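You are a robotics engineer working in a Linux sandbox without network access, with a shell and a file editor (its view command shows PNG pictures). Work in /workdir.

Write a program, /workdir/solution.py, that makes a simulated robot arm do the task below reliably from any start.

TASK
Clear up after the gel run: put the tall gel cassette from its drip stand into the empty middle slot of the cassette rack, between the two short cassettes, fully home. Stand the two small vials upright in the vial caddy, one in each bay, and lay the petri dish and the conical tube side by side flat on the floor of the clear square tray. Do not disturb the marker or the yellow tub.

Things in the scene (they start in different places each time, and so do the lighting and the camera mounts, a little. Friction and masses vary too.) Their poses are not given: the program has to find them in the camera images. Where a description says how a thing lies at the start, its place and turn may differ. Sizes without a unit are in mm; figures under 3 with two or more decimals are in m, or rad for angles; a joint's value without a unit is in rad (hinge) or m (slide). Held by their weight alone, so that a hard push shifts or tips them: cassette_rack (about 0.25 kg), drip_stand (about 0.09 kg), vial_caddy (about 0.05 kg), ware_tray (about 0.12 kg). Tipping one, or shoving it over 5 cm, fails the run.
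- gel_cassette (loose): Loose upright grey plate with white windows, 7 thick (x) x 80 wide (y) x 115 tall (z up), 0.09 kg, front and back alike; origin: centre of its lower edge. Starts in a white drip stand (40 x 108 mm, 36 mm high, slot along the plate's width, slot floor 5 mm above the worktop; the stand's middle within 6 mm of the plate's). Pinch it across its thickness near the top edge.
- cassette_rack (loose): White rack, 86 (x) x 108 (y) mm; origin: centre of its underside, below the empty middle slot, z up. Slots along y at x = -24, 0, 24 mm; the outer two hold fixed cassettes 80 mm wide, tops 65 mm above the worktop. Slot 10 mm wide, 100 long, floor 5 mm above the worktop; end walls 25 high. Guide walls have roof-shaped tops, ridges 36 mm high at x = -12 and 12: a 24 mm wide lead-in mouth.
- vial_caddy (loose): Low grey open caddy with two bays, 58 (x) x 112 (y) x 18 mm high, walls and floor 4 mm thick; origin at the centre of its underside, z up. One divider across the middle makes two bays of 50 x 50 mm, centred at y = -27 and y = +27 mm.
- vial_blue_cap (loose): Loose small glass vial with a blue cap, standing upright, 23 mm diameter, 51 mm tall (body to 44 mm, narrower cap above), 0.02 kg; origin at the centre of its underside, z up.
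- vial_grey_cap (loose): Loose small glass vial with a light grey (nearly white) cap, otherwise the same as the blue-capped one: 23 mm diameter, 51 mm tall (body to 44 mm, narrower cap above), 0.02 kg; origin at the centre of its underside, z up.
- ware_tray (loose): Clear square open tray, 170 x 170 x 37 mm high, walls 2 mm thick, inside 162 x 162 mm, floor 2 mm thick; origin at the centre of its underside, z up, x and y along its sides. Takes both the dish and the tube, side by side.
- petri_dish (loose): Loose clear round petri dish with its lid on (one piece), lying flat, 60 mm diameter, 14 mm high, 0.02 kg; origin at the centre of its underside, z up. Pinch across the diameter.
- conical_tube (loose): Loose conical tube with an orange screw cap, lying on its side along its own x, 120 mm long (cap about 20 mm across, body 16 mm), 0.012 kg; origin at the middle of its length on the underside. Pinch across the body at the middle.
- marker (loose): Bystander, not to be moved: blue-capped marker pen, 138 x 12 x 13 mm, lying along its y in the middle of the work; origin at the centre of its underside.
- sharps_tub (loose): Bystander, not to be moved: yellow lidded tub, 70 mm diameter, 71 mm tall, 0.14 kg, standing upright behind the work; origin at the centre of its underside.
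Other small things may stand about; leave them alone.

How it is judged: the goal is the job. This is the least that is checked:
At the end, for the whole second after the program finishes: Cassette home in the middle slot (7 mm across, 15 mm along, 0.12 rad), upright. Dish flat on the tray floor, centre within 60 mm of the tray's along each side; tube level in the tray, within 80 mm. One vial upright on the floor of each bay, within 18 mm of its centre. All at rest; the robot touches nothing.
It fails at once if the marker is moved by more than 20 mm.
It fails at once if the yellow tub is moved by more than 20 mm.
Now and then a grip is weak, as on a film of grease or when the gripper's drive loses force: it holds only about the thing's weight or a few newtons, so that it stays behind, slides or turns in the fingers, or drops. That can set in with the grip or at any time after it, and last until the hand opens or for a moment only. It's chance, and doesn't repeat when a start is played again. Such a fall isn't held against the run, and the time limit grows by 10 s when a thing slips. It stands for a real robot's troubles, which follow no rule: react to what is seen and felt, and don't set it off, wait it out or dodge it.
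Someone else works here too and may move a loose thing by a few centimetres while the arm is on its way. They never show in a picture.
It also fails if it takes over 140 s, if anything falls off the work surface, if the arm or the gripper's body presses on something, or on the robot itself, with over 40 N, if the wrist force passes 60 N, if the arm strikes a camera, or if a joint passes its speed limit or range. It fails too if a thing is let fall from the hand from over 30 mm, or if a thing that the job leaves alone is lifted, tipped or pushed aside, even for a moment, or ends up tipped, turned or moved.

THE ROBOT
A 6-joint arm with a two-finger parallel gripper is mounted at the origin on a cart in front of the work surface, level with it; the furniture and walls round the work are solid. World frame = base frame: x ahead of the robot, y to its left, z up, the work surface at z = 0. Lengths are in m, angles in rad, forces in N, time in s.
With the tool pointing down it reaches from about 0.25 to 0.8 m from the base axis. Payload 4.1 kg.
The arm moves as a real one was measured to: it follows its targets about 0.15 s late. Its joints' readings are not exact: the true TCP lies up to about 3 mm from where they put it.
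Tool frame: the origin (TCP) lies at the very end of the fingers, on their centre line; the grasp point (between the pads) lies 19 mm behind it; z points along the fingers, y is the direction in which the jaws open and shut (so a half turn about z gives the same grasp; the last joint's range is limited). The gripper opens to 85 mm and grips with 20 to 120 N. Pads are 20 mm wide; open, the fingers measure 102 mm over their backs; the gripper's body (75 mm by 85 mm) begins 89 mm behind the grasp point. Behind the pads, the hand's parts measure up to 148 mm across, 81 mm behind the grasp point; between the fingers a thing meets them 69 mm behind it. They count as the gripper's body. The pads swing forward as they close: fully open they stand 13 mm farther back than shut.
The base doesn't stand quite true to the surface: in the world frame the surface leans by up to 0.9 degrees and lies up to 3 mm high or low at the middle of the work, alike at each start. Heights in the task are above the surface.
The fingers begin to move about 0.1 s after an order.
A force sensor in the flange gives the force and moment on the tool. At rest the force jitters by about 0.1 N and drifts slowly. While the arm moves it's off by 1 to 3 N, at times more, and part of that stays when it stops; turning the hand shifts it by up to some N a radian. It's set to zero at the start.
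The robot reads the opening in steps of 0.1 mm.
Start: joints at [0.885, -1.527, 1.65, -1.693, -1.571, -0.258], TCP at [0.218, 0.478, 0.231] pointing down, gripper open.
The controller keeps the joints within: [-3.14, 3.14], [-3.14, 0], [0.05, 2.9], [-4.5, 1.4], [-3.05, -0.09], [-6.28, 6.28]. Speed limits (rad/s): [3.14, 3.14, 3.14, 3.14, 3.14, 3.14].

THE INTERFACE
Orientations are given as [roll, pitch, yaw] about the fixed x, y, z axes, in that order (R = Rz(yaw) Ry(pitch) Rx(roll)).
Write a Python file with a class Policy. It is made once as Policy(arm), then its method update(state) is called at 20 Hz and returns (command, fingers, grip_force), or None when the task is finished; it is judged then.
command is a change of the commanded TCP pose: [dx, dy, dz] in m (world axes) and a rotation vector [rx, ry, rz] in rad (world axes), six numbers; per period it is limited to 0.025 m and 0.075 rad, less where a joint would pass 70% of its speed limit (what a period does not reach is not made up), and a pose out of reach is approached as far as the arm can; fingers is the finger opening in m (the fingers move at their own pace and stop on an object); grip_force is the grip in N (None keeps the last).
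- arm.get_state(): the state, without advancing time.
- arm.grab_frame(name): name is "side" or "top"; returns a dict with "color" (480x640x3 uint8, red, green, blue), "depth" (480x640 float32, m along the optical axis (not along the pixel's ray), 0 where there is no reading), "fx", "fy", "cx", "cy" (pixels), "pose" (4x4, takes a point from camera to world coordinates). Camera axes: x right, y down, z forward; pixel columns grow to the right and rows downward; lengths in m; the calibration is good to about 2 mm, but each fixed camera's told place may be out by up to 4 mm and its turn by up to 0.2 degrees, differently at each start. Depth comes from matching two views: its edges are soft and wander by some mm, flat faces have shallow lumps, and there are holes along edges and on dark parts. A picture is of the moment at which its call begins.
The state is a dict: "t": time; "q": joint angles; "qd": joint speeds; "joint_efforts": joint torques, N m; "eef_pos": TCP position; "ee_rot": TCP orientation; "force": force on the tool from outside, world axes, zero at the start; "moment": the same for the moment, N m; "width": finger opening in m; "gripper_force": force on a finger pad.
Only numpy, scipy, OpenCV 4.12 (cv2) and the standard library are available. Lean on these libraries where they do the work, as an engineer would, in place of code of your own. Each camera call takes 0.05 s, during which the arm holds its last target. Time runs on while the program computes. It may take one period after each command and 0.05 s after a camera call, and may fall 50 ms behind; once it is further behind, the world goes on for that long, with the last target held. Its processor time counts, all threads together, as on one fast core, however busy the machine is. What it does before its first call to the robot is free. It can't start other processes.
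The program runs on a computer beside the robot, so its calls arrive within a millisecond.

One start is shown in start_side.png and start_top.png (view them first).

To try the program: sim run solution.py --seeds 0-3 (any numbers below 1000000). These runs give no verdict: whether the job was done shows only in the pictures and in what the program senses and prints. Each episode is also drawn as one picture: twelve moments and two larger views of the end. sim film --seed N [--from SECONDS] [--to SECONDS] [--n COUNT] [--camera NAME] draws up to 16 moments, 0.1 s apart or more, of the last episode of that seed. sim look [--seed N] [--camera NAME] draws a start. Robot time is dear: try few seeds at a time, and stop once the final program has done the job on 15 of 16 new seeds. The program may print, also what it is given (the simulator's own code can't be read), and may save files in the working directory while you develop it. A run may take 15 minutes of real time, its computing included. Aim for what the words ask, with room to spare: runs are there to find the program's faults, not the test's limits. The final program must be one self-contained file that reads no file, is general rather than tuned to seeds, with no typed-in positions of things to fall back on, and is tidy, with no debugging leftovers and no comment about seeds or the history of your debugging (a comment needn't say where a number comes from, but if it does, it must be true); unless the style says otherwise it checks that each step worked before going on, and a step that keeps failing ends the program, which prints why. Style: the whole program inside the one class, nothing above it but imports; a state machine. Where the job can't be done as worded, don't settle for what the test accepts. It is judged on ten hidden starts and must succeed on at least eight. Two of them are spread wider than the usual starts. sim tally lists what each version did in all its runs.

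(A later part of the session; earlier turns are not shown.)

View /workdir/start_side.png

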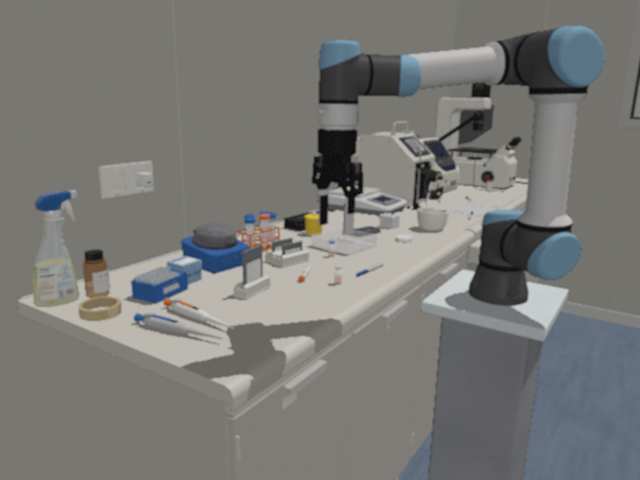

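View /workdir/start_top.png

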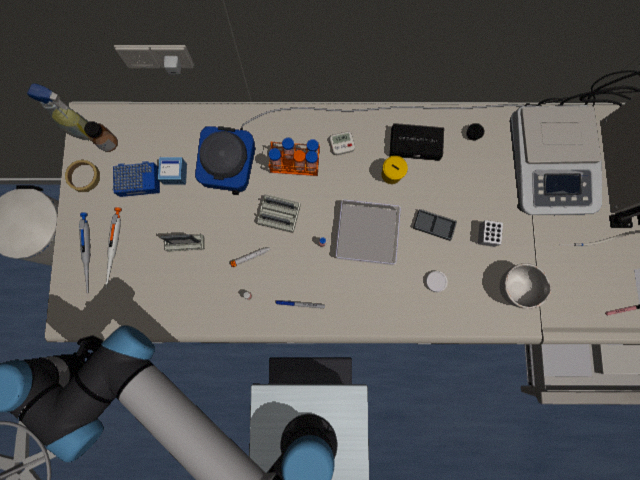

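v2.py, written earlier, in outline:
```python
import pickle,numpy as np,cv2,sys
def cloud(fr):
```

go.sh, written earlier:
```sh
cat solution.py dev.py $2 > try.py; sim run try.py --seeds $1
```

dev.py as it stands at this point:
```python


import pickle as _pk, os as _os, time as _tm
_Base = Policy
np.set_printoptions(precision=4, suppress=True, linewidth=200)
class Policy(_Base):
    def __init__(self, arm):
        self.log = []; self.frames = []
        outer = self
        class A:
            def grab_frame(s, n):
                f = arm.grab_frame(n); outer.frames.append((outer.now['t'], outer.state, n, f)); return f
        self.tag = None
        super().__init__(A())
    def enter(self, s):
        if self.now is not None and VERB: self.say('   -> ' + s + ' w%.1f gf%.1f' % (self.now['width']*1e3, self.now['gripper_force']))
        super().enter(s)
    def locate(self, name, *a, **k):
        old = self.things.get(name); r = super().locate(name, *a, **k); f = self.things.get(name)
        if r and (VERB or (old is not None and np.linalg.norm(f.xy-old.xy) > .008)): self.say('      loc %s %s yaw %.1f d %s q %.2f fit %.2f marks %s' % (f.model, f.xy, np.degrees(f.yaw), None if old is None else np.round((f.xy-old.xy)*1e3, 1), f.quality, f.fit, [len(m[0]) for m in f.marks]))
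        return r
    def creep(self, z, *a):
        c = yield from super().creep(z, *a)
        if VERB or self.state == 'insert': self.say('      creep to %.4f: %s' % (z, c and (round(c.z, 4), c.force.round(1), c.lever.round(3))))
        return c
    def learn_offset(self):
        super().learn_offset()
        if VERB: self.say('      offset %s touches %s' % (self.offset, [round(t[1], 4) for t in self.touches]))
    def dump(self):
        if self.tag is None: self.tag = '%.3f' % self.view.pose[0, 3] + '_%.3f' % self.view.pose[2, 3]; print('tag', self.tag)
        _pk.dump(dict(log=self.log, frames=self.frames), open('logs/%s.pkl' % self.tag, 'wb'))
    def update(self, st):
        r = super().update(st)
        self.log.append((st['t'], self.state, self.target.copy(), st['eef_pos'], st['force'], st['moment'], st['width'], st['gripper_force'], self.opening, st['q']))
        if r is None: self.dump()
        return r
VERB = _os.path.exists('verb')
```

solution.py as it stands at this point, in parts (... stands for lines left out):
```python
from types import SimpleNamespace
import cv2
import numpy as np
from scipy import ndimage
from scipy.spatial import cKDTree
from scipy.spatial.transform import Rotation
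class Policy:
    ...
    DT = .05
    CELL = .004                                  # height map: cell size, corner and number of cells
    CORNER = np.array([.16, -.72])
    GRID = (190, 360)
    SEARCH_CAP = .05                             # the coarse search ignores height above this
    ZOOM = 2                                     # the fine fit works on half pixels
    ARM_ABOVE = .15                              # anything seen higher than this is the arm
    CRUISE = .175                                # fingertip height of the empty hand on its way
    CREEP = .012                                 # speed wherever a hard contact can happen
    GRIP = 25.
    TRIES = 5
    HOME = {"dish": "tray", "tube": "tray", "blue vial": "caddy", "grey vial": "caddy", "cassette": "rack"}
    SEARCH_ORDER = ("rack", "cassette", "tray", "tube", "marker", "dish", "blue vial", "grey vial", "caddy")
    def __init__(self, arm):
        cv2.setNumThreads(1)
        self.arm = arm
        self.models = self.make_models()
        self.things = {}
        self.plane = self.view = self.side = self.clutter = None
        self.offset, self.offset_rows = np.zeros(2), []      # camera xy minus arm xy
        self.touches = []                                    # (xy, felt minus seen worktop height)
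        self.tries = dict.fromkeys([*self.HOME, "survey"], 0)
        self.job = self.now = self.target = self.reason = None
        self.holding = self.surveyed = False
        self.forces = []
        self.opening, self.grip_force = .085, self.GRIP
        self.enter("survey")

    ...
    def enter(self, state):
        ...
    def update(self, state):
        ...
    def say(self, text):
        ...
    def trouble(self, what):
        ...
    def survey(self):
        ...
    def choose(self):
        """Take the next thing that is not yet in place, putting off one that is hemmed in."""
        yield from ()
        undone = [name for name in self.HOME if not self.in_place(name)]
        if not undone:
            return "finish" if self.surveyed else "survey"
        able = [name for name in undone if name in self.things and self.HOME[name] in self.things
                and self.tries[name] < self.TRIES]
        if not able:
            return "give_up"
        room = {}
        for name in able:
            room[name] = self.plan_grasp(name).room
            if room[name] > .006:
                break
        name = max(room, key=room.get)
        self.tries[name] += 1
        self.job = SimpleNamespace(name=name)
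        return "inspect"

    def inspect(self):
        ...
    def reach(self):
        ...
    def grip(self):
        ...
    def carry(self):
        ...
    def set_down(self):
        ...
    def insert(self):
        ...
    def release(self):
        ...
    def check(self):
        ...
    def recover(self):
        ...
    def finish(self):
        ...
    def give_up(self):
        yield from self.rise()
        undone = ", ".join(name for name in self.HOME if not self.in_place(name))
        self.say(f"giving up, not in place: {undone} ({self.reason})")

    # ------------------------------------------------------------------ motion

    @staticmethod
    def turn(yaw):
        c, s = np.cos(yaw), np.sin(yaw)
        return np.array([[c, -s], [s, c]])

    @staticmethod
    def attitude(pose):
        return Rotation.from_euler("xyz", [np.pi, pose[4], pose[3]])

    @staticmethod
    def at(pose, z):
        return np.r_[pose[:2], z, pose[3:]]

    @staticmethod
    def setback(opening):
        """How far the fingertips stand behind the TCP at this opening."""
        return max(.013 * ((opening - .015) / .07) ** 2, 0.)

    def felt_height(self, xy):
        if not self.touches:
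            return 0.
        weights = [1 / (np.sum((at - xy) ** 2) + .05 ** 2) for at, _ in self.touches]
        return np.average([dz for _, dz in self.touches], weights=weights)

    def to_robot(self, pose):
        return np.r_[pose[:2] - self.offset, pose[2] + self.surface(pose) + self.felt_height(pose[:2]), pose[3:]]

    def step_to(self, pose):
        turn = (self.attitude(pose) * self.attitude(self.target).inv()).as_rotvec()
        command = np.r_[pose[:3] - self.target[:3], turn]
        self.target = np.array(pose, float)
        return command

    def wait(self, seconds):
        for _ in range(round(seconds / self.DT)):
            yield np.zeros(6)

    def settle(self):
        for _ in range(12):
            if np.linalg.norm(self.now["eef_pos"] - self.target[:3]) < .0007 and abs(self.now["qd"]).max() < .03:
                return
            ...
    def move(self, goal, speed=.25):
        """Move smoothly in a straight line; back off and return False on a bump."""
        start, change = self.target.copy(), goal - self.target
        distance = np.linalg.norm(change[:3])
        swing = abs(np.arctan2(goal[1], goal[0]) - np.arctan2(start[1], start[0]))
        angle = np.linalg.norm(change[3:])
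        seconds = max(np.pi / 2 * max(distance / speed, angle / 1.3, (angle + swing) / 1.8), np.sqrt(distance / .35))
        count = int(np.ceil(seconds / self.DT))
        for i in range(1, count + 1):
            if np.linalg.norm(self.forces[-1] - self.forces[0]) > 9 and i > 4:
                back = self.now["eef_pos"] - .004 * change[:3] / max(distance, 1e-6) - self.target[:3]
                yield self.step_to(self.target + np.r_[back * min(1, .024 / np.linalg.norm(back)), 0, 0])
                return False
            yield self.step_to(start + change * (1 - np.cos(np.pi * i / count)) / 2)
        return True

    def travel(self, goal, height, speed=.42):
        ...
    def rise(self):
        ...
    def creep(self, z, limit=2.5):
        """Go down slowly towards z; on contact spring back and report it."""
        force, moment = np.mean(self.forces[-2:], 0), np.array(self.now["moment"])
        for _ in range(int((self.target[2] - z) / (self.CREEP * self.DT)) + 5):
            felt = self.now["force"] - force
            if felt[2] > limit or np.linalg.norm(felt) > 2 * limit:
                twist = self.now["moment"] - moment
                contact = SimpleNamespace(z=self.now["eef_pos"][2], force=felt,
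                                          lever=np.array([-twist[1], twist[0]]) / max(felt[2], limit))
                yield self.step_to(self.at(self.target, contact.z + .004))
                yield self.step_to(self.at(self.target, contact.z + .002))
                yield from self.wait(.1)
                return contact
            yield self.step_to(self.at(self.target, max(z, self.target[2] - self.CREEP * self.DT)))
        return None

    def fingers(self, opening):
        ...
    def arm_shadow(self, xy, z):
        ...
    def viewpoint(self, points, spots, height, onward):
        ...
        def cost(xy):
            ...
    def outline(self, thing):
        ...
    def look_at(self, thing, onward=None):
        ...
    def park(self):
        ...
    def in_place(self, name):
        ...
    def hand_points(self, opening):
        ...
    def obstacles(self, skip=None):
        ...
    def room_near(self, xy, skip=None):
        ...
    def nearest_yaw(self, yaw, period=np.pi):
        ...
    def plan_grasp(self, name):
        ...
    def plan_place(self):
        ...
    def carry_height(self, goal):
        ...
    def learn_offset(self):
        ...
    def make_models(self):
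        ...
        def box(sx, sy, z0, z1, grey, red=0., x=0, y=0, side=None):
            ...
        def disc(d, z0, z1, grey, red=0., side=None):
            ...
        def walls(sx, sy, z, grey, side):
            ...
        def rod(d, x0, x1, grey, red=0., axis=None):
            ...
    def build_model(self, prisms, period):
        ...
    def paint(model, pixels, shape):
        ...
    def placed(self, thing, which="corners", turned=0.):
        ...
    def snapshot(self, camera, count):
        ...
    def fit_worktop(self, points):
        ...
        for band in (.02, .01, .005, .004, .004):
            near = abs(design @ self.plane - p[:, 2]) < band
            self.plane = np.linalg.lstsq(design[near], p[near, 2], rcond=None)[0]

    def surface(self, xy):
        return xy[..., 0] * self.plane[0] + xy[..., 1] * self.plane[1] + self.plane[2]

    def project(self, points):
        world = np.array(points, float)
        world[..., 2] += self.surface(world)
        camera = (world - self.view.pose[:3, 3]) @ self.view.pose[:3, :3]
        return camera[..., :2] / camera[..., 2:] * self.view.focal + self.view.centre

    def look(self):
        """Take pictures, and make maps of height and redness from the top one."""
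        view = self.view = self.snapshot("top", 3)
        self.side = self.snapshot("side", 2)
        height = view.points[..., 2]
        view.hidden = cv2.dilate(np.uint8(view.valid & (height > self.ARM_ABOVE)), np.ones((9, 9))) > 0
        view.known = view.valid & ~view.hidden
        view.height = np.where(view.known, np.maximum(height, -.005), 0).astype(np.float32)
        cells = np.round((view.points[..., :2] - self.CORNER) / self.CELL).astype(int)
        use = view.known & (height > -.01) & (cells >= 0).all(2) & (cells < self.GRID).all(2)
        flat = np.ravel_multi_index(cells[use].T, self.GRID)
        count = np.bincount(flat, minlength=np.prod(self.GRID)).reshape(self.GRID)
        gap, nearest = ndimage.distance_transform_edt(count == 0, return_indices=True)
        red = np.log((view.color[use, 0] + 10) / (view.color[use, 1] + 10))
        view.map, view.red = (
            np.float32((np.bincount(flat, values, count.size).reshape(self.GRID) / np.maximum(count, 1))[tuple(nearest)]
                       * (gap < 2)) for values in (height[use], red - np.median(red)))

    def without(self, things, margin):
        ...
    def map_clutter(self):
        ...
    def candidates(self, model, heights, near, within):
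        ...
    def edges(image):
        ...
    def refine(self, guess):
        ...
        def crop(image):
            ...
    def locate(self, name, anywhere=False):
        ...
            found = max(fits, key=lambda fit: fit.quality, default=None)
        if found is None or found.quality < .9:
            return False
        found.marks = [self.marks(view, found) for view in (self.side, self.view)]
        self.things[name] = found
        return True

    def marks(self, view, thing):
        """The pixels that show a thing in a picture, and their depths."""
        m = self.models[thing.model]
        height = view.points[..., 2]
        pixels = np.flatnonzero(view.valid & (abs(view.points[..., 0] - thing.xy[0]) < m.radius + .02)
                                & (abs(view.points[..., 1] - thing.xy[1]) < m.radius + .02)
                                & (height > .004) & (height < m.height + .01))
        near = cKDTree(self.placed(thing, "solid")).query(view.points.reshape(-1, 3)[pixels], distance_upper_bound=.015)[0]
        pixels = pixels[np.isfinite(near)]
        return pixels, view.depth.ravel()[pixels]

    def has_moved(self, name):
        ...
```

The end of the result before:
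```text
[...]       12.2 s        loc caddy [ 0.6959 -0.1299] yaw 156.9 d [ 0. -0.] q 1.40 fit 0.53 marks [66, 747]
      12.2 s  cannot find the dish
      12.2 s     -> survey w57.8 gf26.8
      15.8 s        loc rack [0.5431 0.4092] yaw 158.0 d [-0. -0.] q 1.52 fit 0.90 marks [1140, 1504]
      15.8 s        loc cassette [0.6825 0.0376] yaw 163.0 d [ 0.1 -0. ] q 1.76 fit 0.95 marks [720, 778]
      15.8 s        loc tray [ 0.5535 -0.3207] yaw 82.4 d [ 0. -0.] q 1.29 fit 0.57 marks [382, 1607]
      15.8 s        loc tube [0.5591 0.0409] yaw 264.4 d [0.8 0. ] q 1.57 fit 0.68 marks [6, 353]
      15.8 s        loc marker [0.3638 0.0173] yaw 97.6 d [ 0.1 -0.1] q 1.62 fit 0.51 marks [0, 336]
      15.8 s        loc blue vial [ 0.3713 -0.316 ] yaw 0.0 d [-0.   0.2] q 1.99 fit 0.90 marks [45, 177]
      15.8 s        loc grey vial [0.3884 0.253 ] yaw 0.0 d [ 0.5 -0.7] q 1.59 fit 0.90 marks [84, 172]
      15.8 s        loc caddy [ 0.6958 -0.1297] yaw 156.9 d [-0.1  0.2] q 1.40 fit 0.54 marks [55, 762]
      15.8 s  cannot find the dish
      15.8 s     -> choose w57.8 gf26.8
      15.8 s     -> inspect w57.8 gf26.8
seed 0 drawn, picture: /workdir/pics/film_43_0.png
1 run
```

```bash
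cd /workdir; cat > s1.py <<'E'
import pickle,numpy as np,cv2
from v2 import *
from solution import Policy
from t2 import Arm
out=[]
for i in (0,3,11,25):
    f=pickle.load(open('data/c%02d.pkl'%i,'rb'))
    a,b=f['side'][0]['depth'],f['side'][2]['depth'];ok=(a>0)&(b>0)
    d=np.where(ok,a-b,0);ds=cv2.blur(d,(3,3))
    for lo in(1.1,1.4,1.7,2.0):
        m=ok&(a>lo)&(a<lo+.2);m[:190]=0;m[330:]=0;m[:,:180]=0;m[:,450:]=0;print(lo,d[m].std(),1.48*np.median(abs(d[m])),ds[m].std(),np.percentile(abs(ds[m]),99))
    s=np.s_[200:320,200:440]
    hp=a-cv2.medianBlur(cv2.medianBlur(a,5),5)
    im=cv2.applyColorMap(np.clip(ds/.03*127+128,0,255).astype('u1'),cv2.COLORMAP_TURBO);im[~ok]=0
    out.append(np.hstack([im[s],f['side'][0]['color'][s][...,::-1]]))
cv2.imwrite('a.png',cv2.resize(np.vstack(out),None,fx=3.5,fy=3.5,interpolation=cv2.INTER_NEAREST))
E
cat > t2.py <<'E'
class Arm:
    def __init__(s,f): s.f=f;s.i=0
    def grab_frame(s,n): s.i+=1;return s.f[n][s.i%len(s.f[n])]
E
python3 s1.py
```

View /workdir/a.png

```text
1.1 0.0052719368 0.005164099 0.003907994 0.010097554
1.4 0.008576442 0.007342477 0.006605953 0.019392254
1.7 0.010661224 0.009825902 0.0075229984 0.02150784
2.0 0.012885371 0.011378661 0.008061869 0.021352584
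1.1 0.008531177 0.006038308 0.005908374 0.01904046
1.4 0.008032513 0.0071387887 0.005992622 0.016495137
1.7 0.011037058 0.009638357 0.0077425553 0.024614006
2.0 0.014021467 0.011591876 0.008180386 0.022594027
1.1 0.0064046327 0.0059593557 0.0051932014 0.01481674
1.4 0.008473822 0.007373793 0.00648732 0.021764731
1.7 0.009999658 0.009569814 0.007436268 0.02147956
2.0 0.013264748 0.011927886 0.008481883 0.025508419
1.1 0.0052969023 0.005053654 0.003990872 0.011446991
1.4 0.008614574 0.0073530627 0.0063439375 0.017825954
1.7 0.010831248 0.009137826 0.00747255 0.02216069
2.0 0.014785017 0.014004817 0.009804013 0.025716336
```

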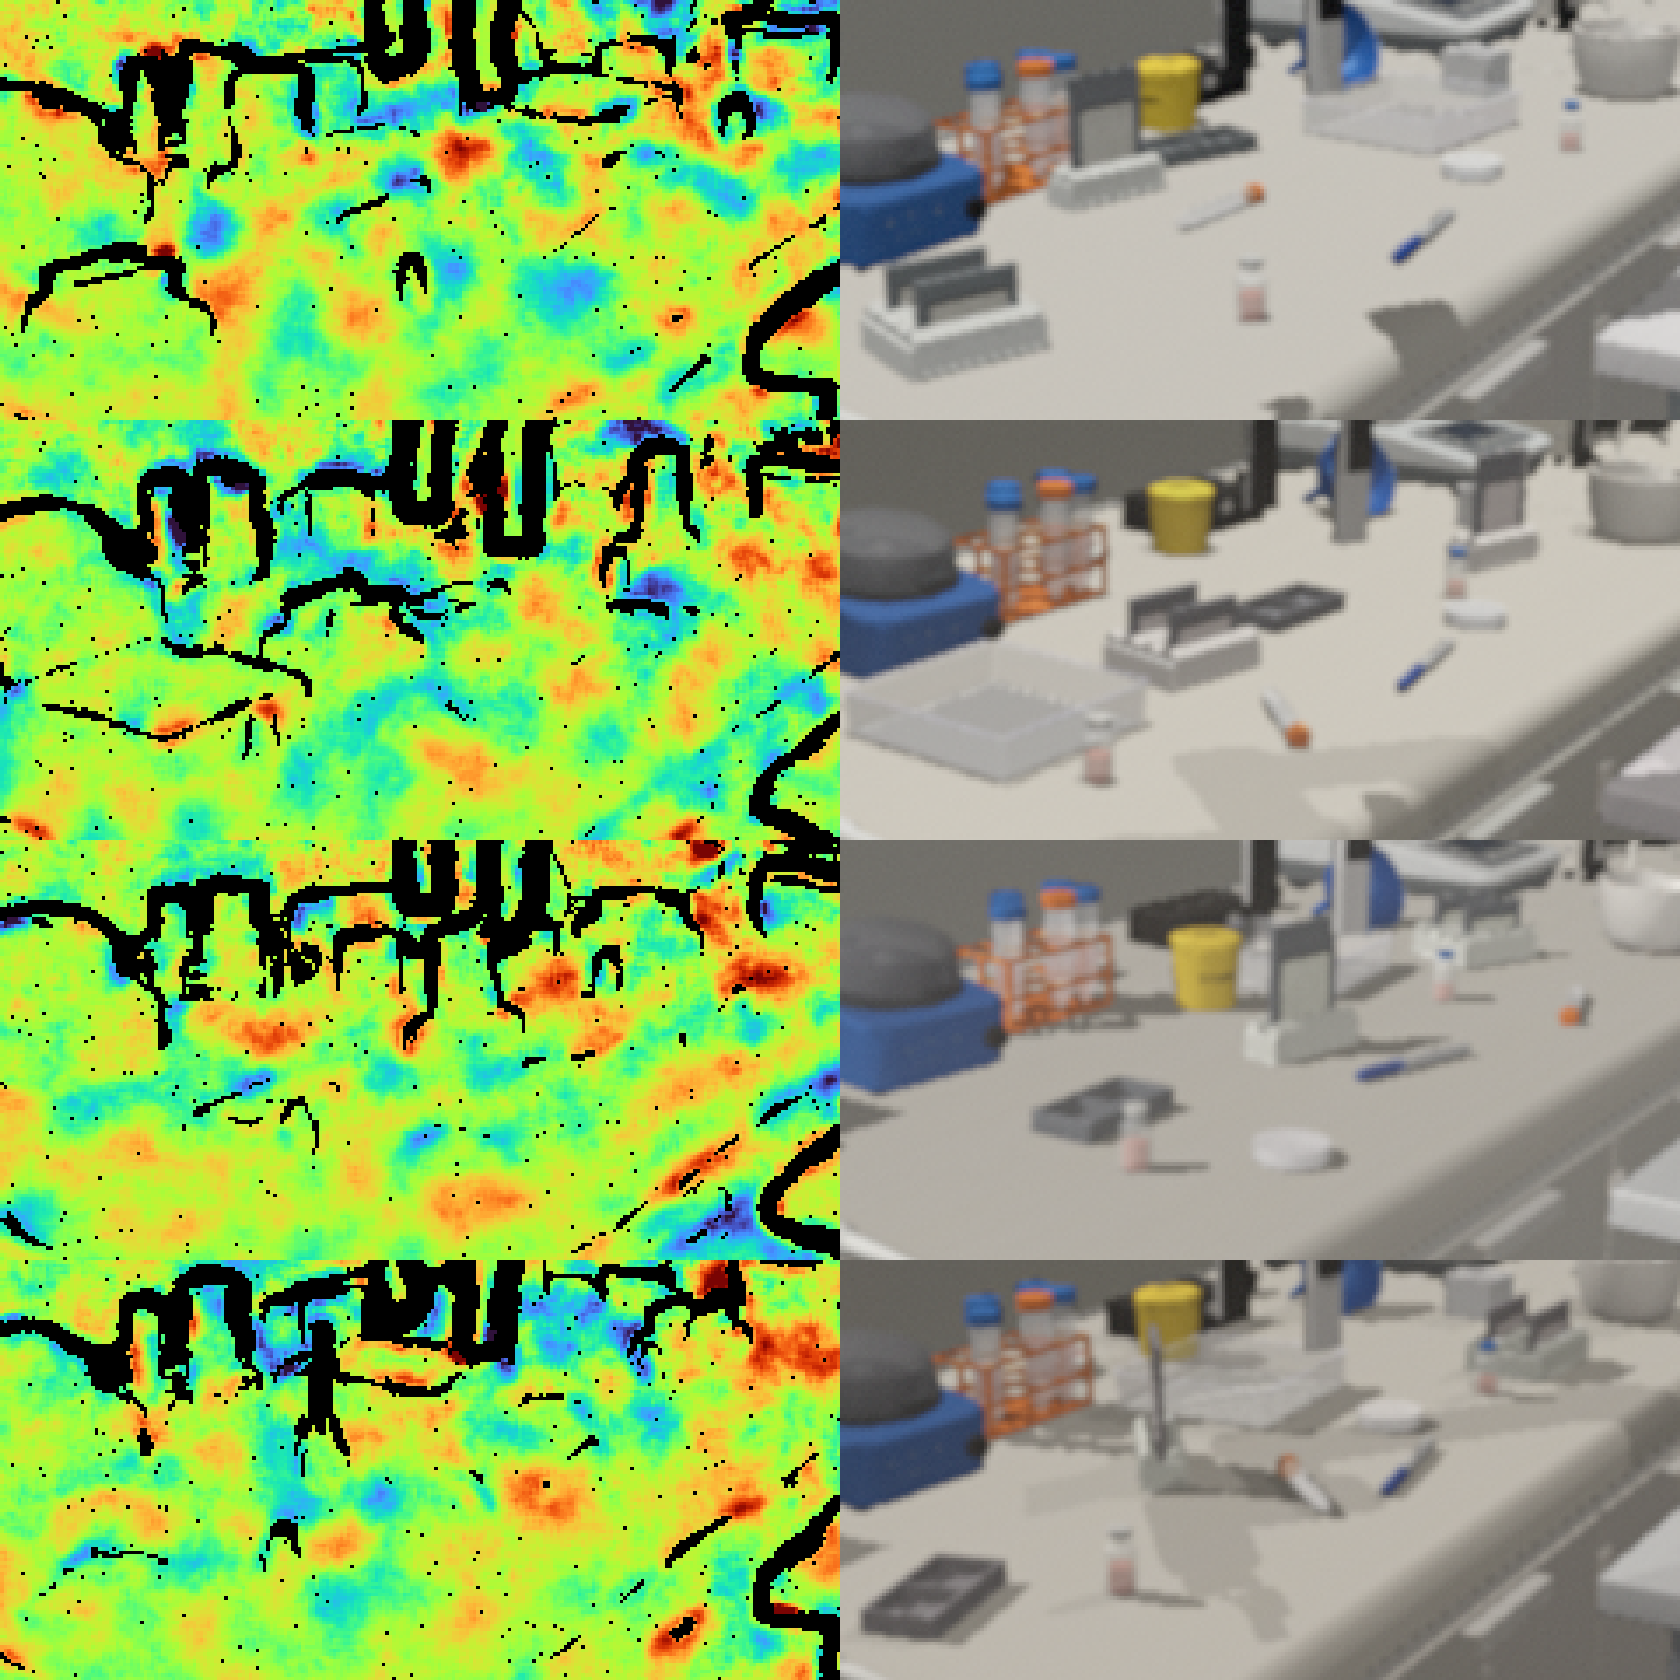

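```bash
cd /workdir; python3 - <<'E'
s=open('solution.py').read()
a=s.index("    def marks(self")
s=s[:a]+'''    @staticmethod
    def slopes(color, centre, size):
        """Colour gradients of a patch, which shadows change less than the colours themselves."""
        patch = np.log(cv2.getRectSubPix(color, tuple(map(int, size)), tuple(map(float, centre))) + 10)
        patch = cv2.transform(patch, np.array([[.33, .33, .33], [1, -1, 0], [0, -1, 1]]))
        return [np.tanh(cv2.Sobel(patch, cv2.CV_32F, *d) / .6) for d in ((1, 0), (0, 1))]

    def marks(self, view, thing):
        """The patch of a picture that shows a thing, by which to tell later that it is still there."""
        pixels = self.project(self.placed(thing), view)
        lo = np.floor(pixels.min(0)) - 4
        size = np.int32(pixels.max(0) + 5 - lo)
        mask = np.zeros(size[::-1], np.float32)
        cv2.fillConvexPoly(mask, cv2.convexHull(np.int32(np.round(pixels - lo))), 1)
        mask = cv2.dilate(mask, np.ones((5, 5)))
        centre = lo + (size - 1) / 2
        return centre, size, mask, [g * mask[..., None] for g in self.slopes(view.color, centre, size)]

    def has_moved(self, name):
        """Whether either camera finds the thing's patch clearly better somewhere else than where it was."""
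        span = 22
        for camera, (centre, size, mask, then) in zip(("side", "top"), self.things[name].marks):
            now = self.slopes(np.float32(self.arm.grab_frame(camera)["color"]), centre, size + 2 * span)
            common = sum(cv2.matchTemplate(a, b, cv2.TM_CCORR) for a, b in zip(now, then))
            energy = cv2.matchTemplate(sum((a ** 2).sum(2) for a in now), mask, cv2.TM_CCORR)
            match = 2 * common / (energy + sum((b ** 2).sum() for b in then))
            self.dbg = getattr(self, "dbg", []) + [(camera, match[span, span], match.max(), np.subtract(np.unravel_index(match.argmax(), match.shape), span))]
            if match.max() > max(.45, match[span, span] + .12):
                return True
        return False
'''
s=s.replace('''    def project(self, points):
        world = np.array(points, float)
        world[..., 2] += self.surface(world)
        camera = (world - self.view.pose[:3, 3]) @ self.view.pose[:3, :3]
        return camera[..., :2] / camera[..., 2:] * self.view.focal + self.view.centre
''','''    def project(self, points, view=None):
        view, world = view or self.view, np.array(points, float)
        world[..., 2] += self.surface(world)
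        camera = (world - view.pose[:3, 3]) @ view.pose[:3, :3]
        return camera[..., :2] / camera[..., 2:] * view.focal + view.centre
''')
s=s.replace('self.snapshot("side", 2)','self.snapshot("side", 1)')
s=s.replace('''            if np.linalg.norm(self.forces[-1] - self.forces[0]) > 9 and i > 4:
''','''            if (self.forces[0] - self.forces[-1]) @ change[:3] > 8 * distance + 1e-6 and i > 4 and distance > .004 and self.pressed(change):
''')
s=s.replace(''' + 1e-6 and i > 4 and distance > .004 and self.pressed(change):''',''' and (self.idle - self.forces[-1]) @ change[:3] > 6 * distance:''')
s=s.replace("        self.forces = []\n","        self.forces, self.idle = [], np.zeros(3)             # recent force readings; the one in free air\n")
s=s.replace('''        force, moment = np.mean(self.forces[-2:], 0), np.array(self.now["moment"])
''','''        force, moment = np.mean(self.forces[-2:], 0), np.array(self.now["moment"])
        self.idle = force
''')
s=s.replace('''        self.job = SimpleNamespace(name=name)
''','''        self.job = SimpleNamespace(name=name)
''')
open('solution.py','w').write(s)
d=open('dev.py').read()
d=d.replace(" marks %s'","'").replace(", [len(m[0]) for m in f.marks]","")
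d=d.replace("    def dump(","""    def has_moved(self, n):
        self.dbg = []; r = super().has_moved(n)
        if VERB or r: self.say('      moved? %s %s %s' % (n, r, ['%s %.2f %.2f %s' % x for x in self.dbg]))
        return r
    def dump(""")
d=d.replace("        r = super().update(st)\n","        try: r = super().update(st)\n        except Exception: self.dump(); raise\n")
open('dev.py','w').write(d)
E
cat >> t1.py <<'E'
E
bash go.sh 0-0 | cut -c1-170
```

```text
seed 0: stopped at 111.76 s: the program stopped with an error, or used up its computing time (111.76 s, 2.61 s of it while the program computed)
  peaks (forces smoothed over 0.04 s; joint_speed as a share of its limit): {'wrist_N': 27.55, 'joint_speed': 0.5}
  printed:
       0.1 s        loc rack [0.5429 0.4087] yaw 158.1 d None q 1.51 fit 0.90
       0.1 s        loc cassette [0.6822 0.0376] yaw 163.0 d None q 1.78 fit 0.96
       0.1 s        loc tray [ 0.5535 -0.3205] yaw 82.3 d None q 1.24 fit 0.55
       0.1 s        loc tube [0.5599 0.0408] yaw 263.8 d None q 1.64 fit 0.76
       0.1 s        loc marker [0.3632 0.0176] yaw 96.7 d None q 1.73 fit 0.62
       0.1 s        loc dish [ 0.4212 -0.1919] yaw 0.0 d None q 1.44 fit 0.85
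       0.1 s        loc blue vial [ 0.3715 -0.3161] yaw 0.0 d None q 1.99 fit 0.93
       0.1 s        loc grey vial [0.388  0.2535] yaw 0.0 d None q 1.66 fit 0.90
       0.1 s        loc caddy [ 0.696  -0.1298] yaw 156.9 d None q 1.30 fit 0.46
       0.1 s     -> choose w85.4 gf0.0
       0.1 s     -> inspect w85.4 gf0.0
       3.2 s        loc dish [ 0.4212 -0.1921] yaw 0.0 d [ 0.  -0.1] q 1.44 fit 0.85
       3.2 s     -> reach w85.0 gf0.0
       5.5 s        moved? dish True ['side 0.40 0.54 [1 0]']
       5.5 s  dish: has been moved
       5.5 s     -> choose w85.0 gf0.0
       5.5 s     -> inspect w85.0 gf0.0
       7.4 s        loc dish [ 0.4216 -0.1923] yaw 0.0 d [ 0.3 -0.3] q 1.47 fit 0.87
       7.4 s     -> reach w85.0 gf0.0
       9.5 s        moved? dish True ['side 0.40 0.53 [1 0]']
       9.5 s  dish: has been moved
       9.5 s     -> choose w85.0 gf0.0
       9.5 s     -> inspect w85.0 gf0.0
      11.3 s        loc dish [ 0.421  -0.1921] yaw 0.0 d [-0.6  0.3] q 1.39 fit 0.82
      11.3 s     -> reach w85.0 gf0.0
      13.4 s        moved? dish True ['side 0.41 0.54 [1 0]']
      13.4 s  dish: has been moved
      13.4 s     -> choose w85.0 gf0.0
      13.4 s     -> inspect w85.0 gf0.0
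      15.3 s        loc dish [ 0.4211 -0.1926] yaw 0.0 d [ 0.2 -0.5] q 1.43 fit 0.84
      15.3 s     -> reach w85.0 gf0.0
      17.4 s        moved? dish True ['side 0.43 0.57 [1 0]']
      17.4 s  dish: has been moved
      17.4 s     -> choose w85.0 gf0.0
      17.4 s     -> inspect w85.0 gf0.0
      19.2 s        loc dish [ 0.4214 -0.1926] yaw 0.0 d [ 0.3 -0. ] q 1.43 fit 0.86
      19.2 s     -> reach w85.0 gf0.0
      21.3 s        moved? dish True ['side 0.41 0.55 [1 0]']
      21.3 s  dish: has been moved
      21.3 s     -> choose w85.0 gf0.0
      21.3 s     -> inspect w85.0 gf0.0
      23.2 s        loc dish [ 0.4193 -0.1914] yaw 0.0 d [-2.1  1.2] q 1.39 fit 0.84
      23.2 s     -> reach w85.0 gf0.0
      25.3 s        moved? dish False ['side 0.39 0.49 [1 0]', 'top -0.04 0.24 [-10  16]']
      27.7 s        creep to -0.0307: (np.float64(-0.0109), array([-4.9,  4.8, 16.5]), array([-0.062,  0.058]))
      28.1 s     -> grip w85.0 gf0.0
      28.5 s     -> carry w58.0 gf25.0
      30.5 s        moved? tray False ['side 0.41 0.41 [0 0]', 'top 0.16 0.16 [0 0]']
      30.5 s     -> set_down w57.8 gf26.8
      32.6 s        creep to -0.0067: (np.float64(0.0023), array([-2. ,  1.7, 11. ]), array([-0.074,  0.043]))
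      32.7 s     -> release w57.8 gf26.8
      34.3 s     -> check w76.0 gf0.0
      35.3 s        loc tray [ 0.5534 -0.3207] yaw 82.2 d [-0.1 -0.2] q 1.27 fit 0.55
      35.3 s        loc dish [ 0.5599 -0.2891] yaw 22.3 d [ 1.8 -2.3] q 1.77 fit 0.79
      35.3 s  dish: in place
      35.3 s        offset [ 0.0021 -0.0008] touches [np.float64(0.0018)]
      35.3 s     -> choose w76.0 gf0.0
      35.3 s     -> inspect w76.0 gf0.0
      36.3 s        loc tube [0.5583 0.0411] yaw 265.8 d [-1.6  0.2] q 1.60 fit 0.71
      36.3 s     -> reach w76.0 gf0.0
      38.4 s        moved? tube False ['side 0.50 0.56 [0 1]', 'top 0.36 0.36 [0 0]']
      41.0 s        creep to -0.0111: (np.float64(-0.0027), array([-6.9,  1.4, 17.1]), array([-0.132,  0.016]))
      41.2 s     -> grip w50.0 gf0.0
      41.8 s     -> carry w13.9 gf26.4
      44.9 s        moved? tray False ['side 0.72 0.72 [0 0]', 'top 0.35 0.35 [0 0]']
      44.9 s     -> set_down w13.9 gf26.3
      47.0 s        creep to -0.0007: (np.float64(0.0082), array([-2.1,  1.7,  8.9]), array([-0.066,  0.054]))
      47.1 s     -> release w13.9 gf26.3
      48.7 s     -> check w32.0 gf0.0
      49.4 s        loc tray [ 0.5536 -0.3207] yaw 82.2 d [0.2 0. ] q 1.24 fit 0.52
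      49.4 s        loc tube [ 0.5461 -0.36  ] yaw 351.1 d [-1.9  0.3] q 1.60 fit 0.80
      49.4 s  tube: in place
      49.4 s        offset [ 0.0021 -0.0008] touches [np.float64(0.0018), np.float64(0.0021)]
      49.4 s     -> choose w32.0 gf0.0
      49.4 s     -> inspect w32.0 gf0.0
      49.8 s        loc blue vial [ 0.3715 -0.3164] yaw 0.0 d [ 0.  -0.3] q 2.01 fit 0.92
      49.8 s     -> reach w32.0 gf0.0
      51.8 s        moved? blue vial False ['side 0.34 0.39 [12  3]', 'top 0.25 0.30 [ -3 -13]']
      53.2 s        creep to 0.0418: None
      53.8 s     -> grip w60.0 gf0.0
      54.4 s     -> carry w20.3 gf26.0
      54.8 s  blue vial: slipped out of the fingers
      54.8 s     -> recover w7.3 gf0.0
      55.8 s     -> survey w0.0 gf0.0
      56.8 s        loc rack [0.543  0.4091] yaw 158.1 d [0.1 0.3] q 1.51 fit 0.90
      56.8 s        loc cassette [0.6822 0.0376] yaw 163.2 d [ 0. -0.] q 1.78 fit 0.96
      56.8 s        loc tray [ 0.5535 -0.3207] yaw 82.3 d [-0.1 -0.1] q 1.30 fit 0.59
      56.8 s        loc tube [ 0.5462 -0.3599] yaw 350.8 d [0.1 0.1] q 1.60 fit 0.79
      56.8 s        loc marker [0.3635 0.0175] yaw 97.1 d [ 0.4 -0.1] q 1.76 fit 0.64
      56.8 s        loc dish [ 0.5601 -0.2891] yaw 22.3 d [0.3 0.1] q 1.77 fit 0.75
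      56.8 s        loc blue vial [ 0.37   -0.3118] yaw 0.0 d None q 2.03 fit 0.94
      56.8 s        loc grey vial [0.3882 0.2538] yaw 0.0 d [0.2 0.3] q 1.64 fit 0.91
      56.8 s        loc caddy [ 0.696  -0.1298] yaw 156.9 d [-0.  0.] q 1.35 fit 0.50
      56.8 s     -> choose w0.0 gf0.0
      56.8 s     -> inspect w0.0 gf0.0
      57.7 s        loc blue vial [ 0.37  -0.311] yaw 0.0 d [-0.1  0.7] q 1.94 fit 0.88
      57.7 s     -> reach w0.0 gf0.0
      59.9 s        moved? blue vial False ['side 0.67 0.67 [0 0]', 'top 0.28 0.31 [ -2 -12]']
      61.3 s        creep to 0.0417: None
      62.4 s     -> grip w60.0 gf0.0
      63.0 s  blue vial: the fingers closed to 18 mm
      63.0 s     -> recover w18.3 gf25.0
      64.2 s     -> survey w18.3 gf24.5
      65.2 s        loc rack [0.5432 0.409 ] yaw 158.0 d [ 0.2 -0.1] q 1.51 fit 0.90
      65.2 s        loc cassette [0.6823 0.0376] yaw 163.2 d [0.1 0. ] q 1.77 fit 0.96
      65.2 s        loc tray [ 0.5536 -0.3205] yaw 82.2 d [0.1 0.2] q 1.27 fit 0.56
      65.2 s        loc tube [ 0.5462 -0.3596] yaw 350.8 d [0.1 0.3] q 1.63 fit 0.82
      65.2 s        loc marker [0.3636 0.0173] yaw 97.5 d [ 0.1 -0.1] q 1.73 fit 0.61
      65.2 s        loc dish [ 0.56   -0.2892] yaw 22.3 d [-0.1 -0.1] q 1.76 fit 0.77
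      65.2 s        loc grey vial [0.388  0.2538] yaw 0.0 d [-0.2 -0. ] q 1.68 fit 0.92
      65.2 s        loc caddy [ 0.696  -0.1299] yaw 156.9 d [ 0.  -0.1] q 1.27 fit 0.42
      65.2 s  cannot find the blue vial
      65.2 s     -> survey w18.3 gf24.5
      65.8 s        loc rack [0.5431 0.4093] yaw 157.9 d [-0.1  0.3] q 1.51 fit 0.90
      65.8 s        loc cassette [0.6826 0.0374] yaw 163.3 d [ 0.3 -0.2] q 1.74 fit 0.92
      65.8 s        loc tray [ 0.5535 -0.3206] yaw 82.2 d [-0.1 -0.1] q 1.28 fit 0.57
      65.8 s        loc tube [ 0.5464 -0.3599] yaw 350.3 d [ 0.1 -0.3] q 1.58 fit 0.77
      65.8 s        loc marker [0.3639 0.0176] yaw 97.5 d [0.2 0.2] q 1.74 fit 0.63
      65.8 s        loc dish [ 0.56  -0.289] yaw 22.3 d [0.  0.1] q 1.80 fit 0.79
      65.8 s        loc grey vial [0.388  0.2536] yaw 0.0 d [ 0.  -0.2] q 1.61 fit 0.91
      65.8 s        loc caddy [ 0.696  -0.1298] yaw 157.0 d [-0.   0.1] q 1.34 fit 0.50
      65.8 s  cannot find the blue vial
      65.8 s     -> survey w18.3 gf24.5
      69.2 s        loc rack [0.5432 0.409 ] yaw 157.9 d [ 0.1 -0.3] q 1.52 fit 0.91
      69.2 s        loc cassette [0.6824 0.0375] yaw 163.2 d [-0.2  0.1] q 1.76 fit 0.95
      69.2 s        loc tray [ 0.5535 -0.3207] yaw 82.2 d [ 0. -0.] q 1.26 fit 0.55
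      69.2 s        loc tube [ 0.5462 -0.3597] yaw 350.9 d [-0.2  0.2] q 1.61 fit 0.80
      69.2 s        loc marker [0.3638 0.0174] yaw 97.7 d [-0.1 -0.2] q 1.77 fit 0.66
      69.2 s        loc dish [ 0.56   -0.2891] yaw 22.3 d [-0.1 -0.1] q 1.75 fit 0.75
      69.2 s        loc grey vial [0.3882 0.2537] yaw 0.0 d [0.1 0.2] q 1.63 fit 0.91
      69.2 s        loc caddy [ 0.696  -0.1298] yaw 156.9 d [-0.  0.] q 1.31 fit 0.45
      69.2 s  cannot find the blue vial
      69.2 s     -> choose w18.3 gf24.5
      69.2 s     -> inspect w18.3 gf24.5
      70.4 s        loc grey vial [0.3879 0.2536] yaw 0.0 d [-0.2 -0.1] q 1.63 fit 0.89
      70.4 s     -> reach w18.3 gf24.5
      72.6 s        moved? grey vial False ['side 0.49 0.50 [-1  0]', 'top -0.01 0.28 [-13  10]']Traceback (most recent call last):
      File "/workdir/try.py", line 869, in update
        if r is None: self.dump()
                      ~~~~~~~~~^^
      File "/workdir/try.py", line 864, in dump
        _pk.dump(dict(log=self.log, frames=self.frames), open('logs/%s.pkl' % self.tag, 'wb'))
        ~~~~~~~~^^^^^^^^^^^^^^^^^^^^^^^^^^^^^^^^^^^^^^^^^^^^^^^^^^^^^^^^^^^^^^^^^^^^^^^^^^^^^^
    OSError: [Errno 27] File too large
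    
      74.0 s        creep to 0.0376: None
      75.1 s     -> grip w60.0 gf0.0
      75.7 s     -> carry w20.3 gf26.2
      80.3 s        moved? caddy False ['side 0.81 0.81 [0 0]', 'top -0.03 0.26 [-21  -1]']
      80.3 s     -> set_down w19.7 gf31.1
      82.5 s        creep to 0.0171: (np.float64(0.0275), array([-0.6,  0.8,  6.8]), array([-0.038,  0.031]))
      82.6 s     -> release w19.7 gf31.5
      84.0 s     -> check w44.0 gf0.0
      84.9 s  grey vial: is not in place after being set down
      84.9 s     -> recover w44.0 gf0.0
      85.5 s     -> survey w44.0 gf0.0
      87.8 s        loc rack [0.543  0.4093] yaw 157.9 d [-0.2  0.3] q 1.51 fit 0.90
      87.8 s        loc cassette [0.6824 0.0375] yaw 163.2 d [0.1 0. ] q 1.76 fit 0.94
      87.8 s        loc tray [ 0.5535 -0.3206] yaw 82.2 d [-0.   0.1] q 1.24 fit 0.52
      87.8 s        loc tube [ 0.5463 -0.3595] yaw 350.6 d [0.2 0.2] q 1.63 fit 0.83
      87.8 s        loc marker [0.364  0.0175] yaw 97.2 d [0.2 0.2] q 1.59 fit 0.46
      87.8 s        loc dish [ 0.56   -0.2891] yaw 22.3 d [0. 0.] q 1.73 fit 0.73
      87.8 s        loc grey vial [ 0.7113 -0.1043] yaw -101.1 d [4.8 0.6] q 1.79 fit 0.85
      87.8 s  cannot find the blue vial, caddy
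      87.8 s     -> choose w44.0 gf0.0
      87.8 s     -> inspect w44.0 gf0.0
      89.3 s        loc cassette [0.6825 0.0375] yaw 162.9 d [ 0.1 -0. ] q 1.77 fit 0.94
      89.3 s     -> reach w44.0 gf0.0
      92.1 s        moved? cassette False ['side 0.91 0.91 [0 0]', 'top -0.07 0.17 [  7 -15]']
      93.5 s        creep to 0.1101: None
      94.8 s     -> grip w50.0 gf0.0
      95.4 s     -> carry w5.8 gf27.8
      99.5 s        moved? rack False ['side 0.74 0.74 [0 0]', 'top -0.01 0.08 [-8 19]']
      99.5 s     -> insert w5.8 gf27.7
     105.6 s        creep to 0.0744: (np.float64(0.0802), array([-0.7, -1.1,  6.5]), array([-0.038, -0.049]))
     105.7 s     -> release w5.8 gf28.5
     107.3 s     -> check w30.0 gf0.0
     108.7 s  cassette: is not in place after being set down
     108.7 s     -> recover w30.0 gf0.0
     109.4 s     -> survey w30.0 gf0.0
     111.6 s        loc racked cassette [0.5434 0.4092] yaw 157.7 d [ 0.4 -0.1] q 1.48 fit 0.84
     111.6 s        loc tray [ 0.5536 -0.3206] yaw 82.2 d [0. 0.] q 1.28 fit 0.57
     111.6 s        loc tube [ 0.5463 -0.3598] yaw 350.5 d [-0.  -0.3] q 1.66 fit 0.84
     111.6 s        loc marker [0.3635 0.0175] yaw 97.6 d [-0.5 -0.1] q 1.66 fit 0.54
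     111.6 s        loc dish [ 0.56   -0.2889] yaw 22.3 d [0.  0.1] q 1.81 fit 0.80
     111.6 s        loc grey vial [ 0.7112 -0.1049] yaw -101.1 d [-0.1 -0.5] q 1.81 fit 0.87
     111.6 s  cannot find the rack, blue vial, caddy
     111.6 s     -> choose w30.0 gf0.0
     111.6 s     -> give_up w30.0 gf0.0
     111.6 s  giving up, not in place: blue vial, grey vial, cassette (cannot find the rack, blue vial, caddy)
    tag 0.349_1.335
seed 0 drawn, picture: /workdir/pics/film_44_0.png
1 run
```

View /workdir/pics/film_44_0.png

```bash
cd /workdir; ulimit -a | grep -i file; ls -la logs; sim film --seed 0 --from 51.5 --to 64 --n 16
```

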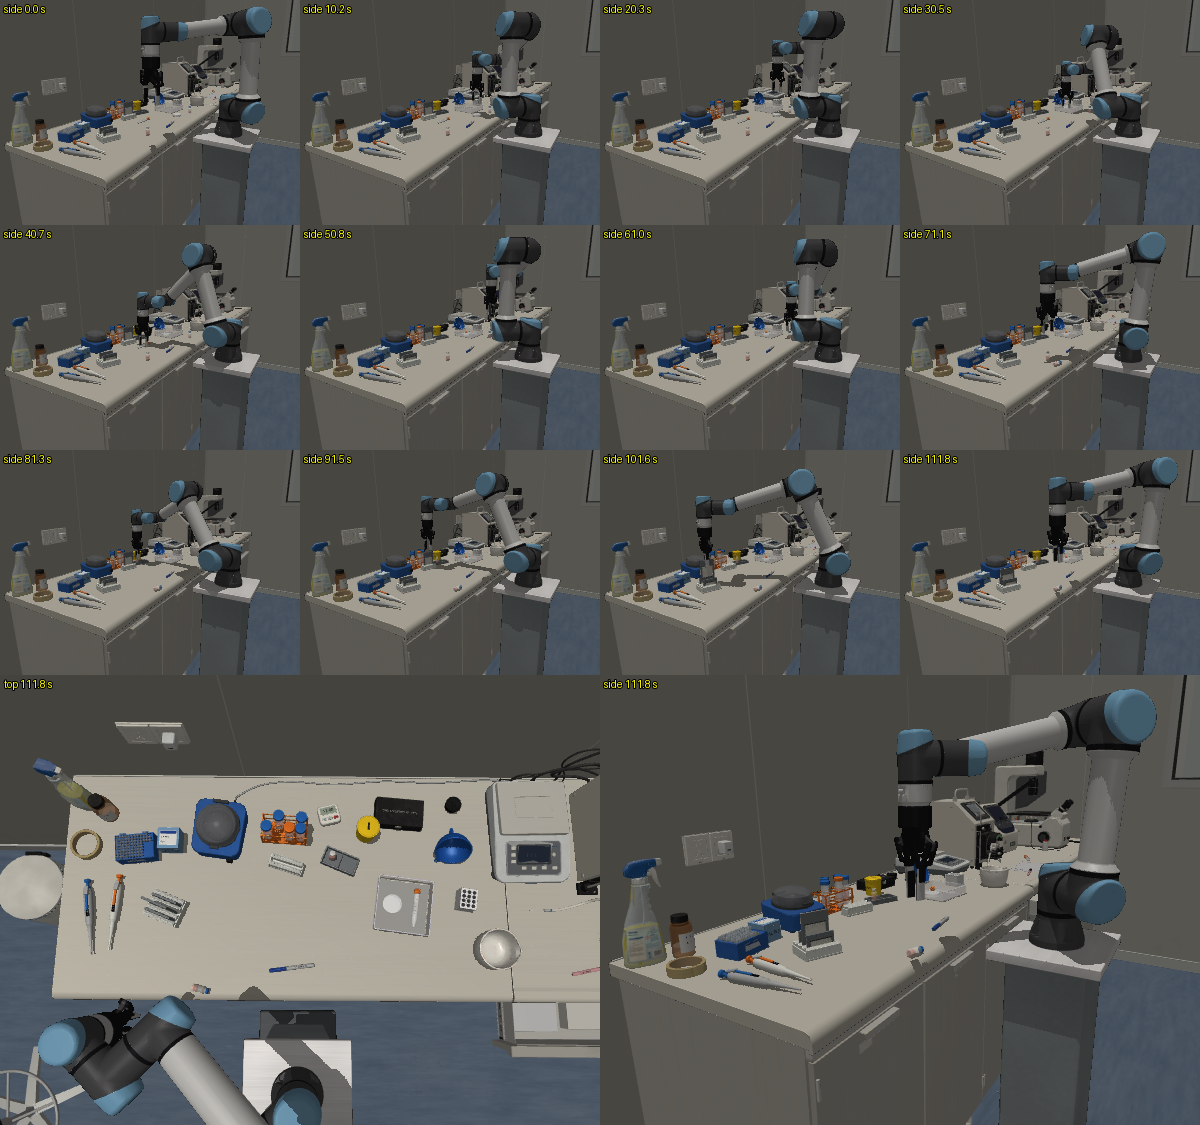

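```text
core file size              (blocks, -c) 0
file size                   (blocks, -f) unlimited
open files                          (-n) 20000
file locks                          (-x) unlimited
total 65544
drwxr-xr-x 2 agent agent     4096 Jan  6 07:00 .
drwxr-xr-x 5 agent agent     4096 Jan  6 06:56 ..
-rw-r--r-- 1 agent agent 67108864 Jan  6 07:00 0.349_1.335.pkl
picture: /workdir/pics/part_0_0.png
```

View /workdir/pics/part_0_0.png

```bash
cd /workdir; df -h . | tail -1; sim film --seed 0 --from 70.5 --to 78 --n 12 --camera top
```

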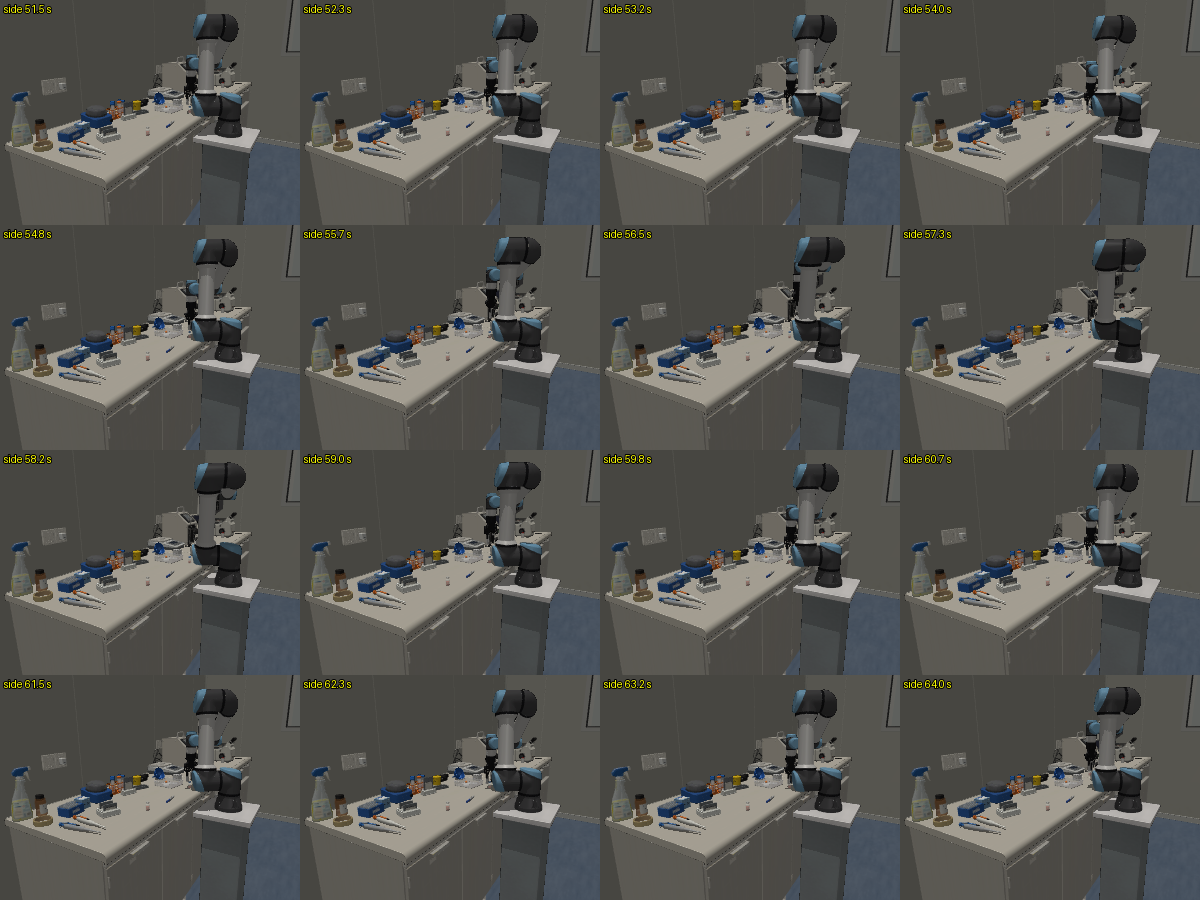

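```text
/dev/vda        252G  3.2G   78G   4% /
picture: /workdir/pics/part_1_0.png
```

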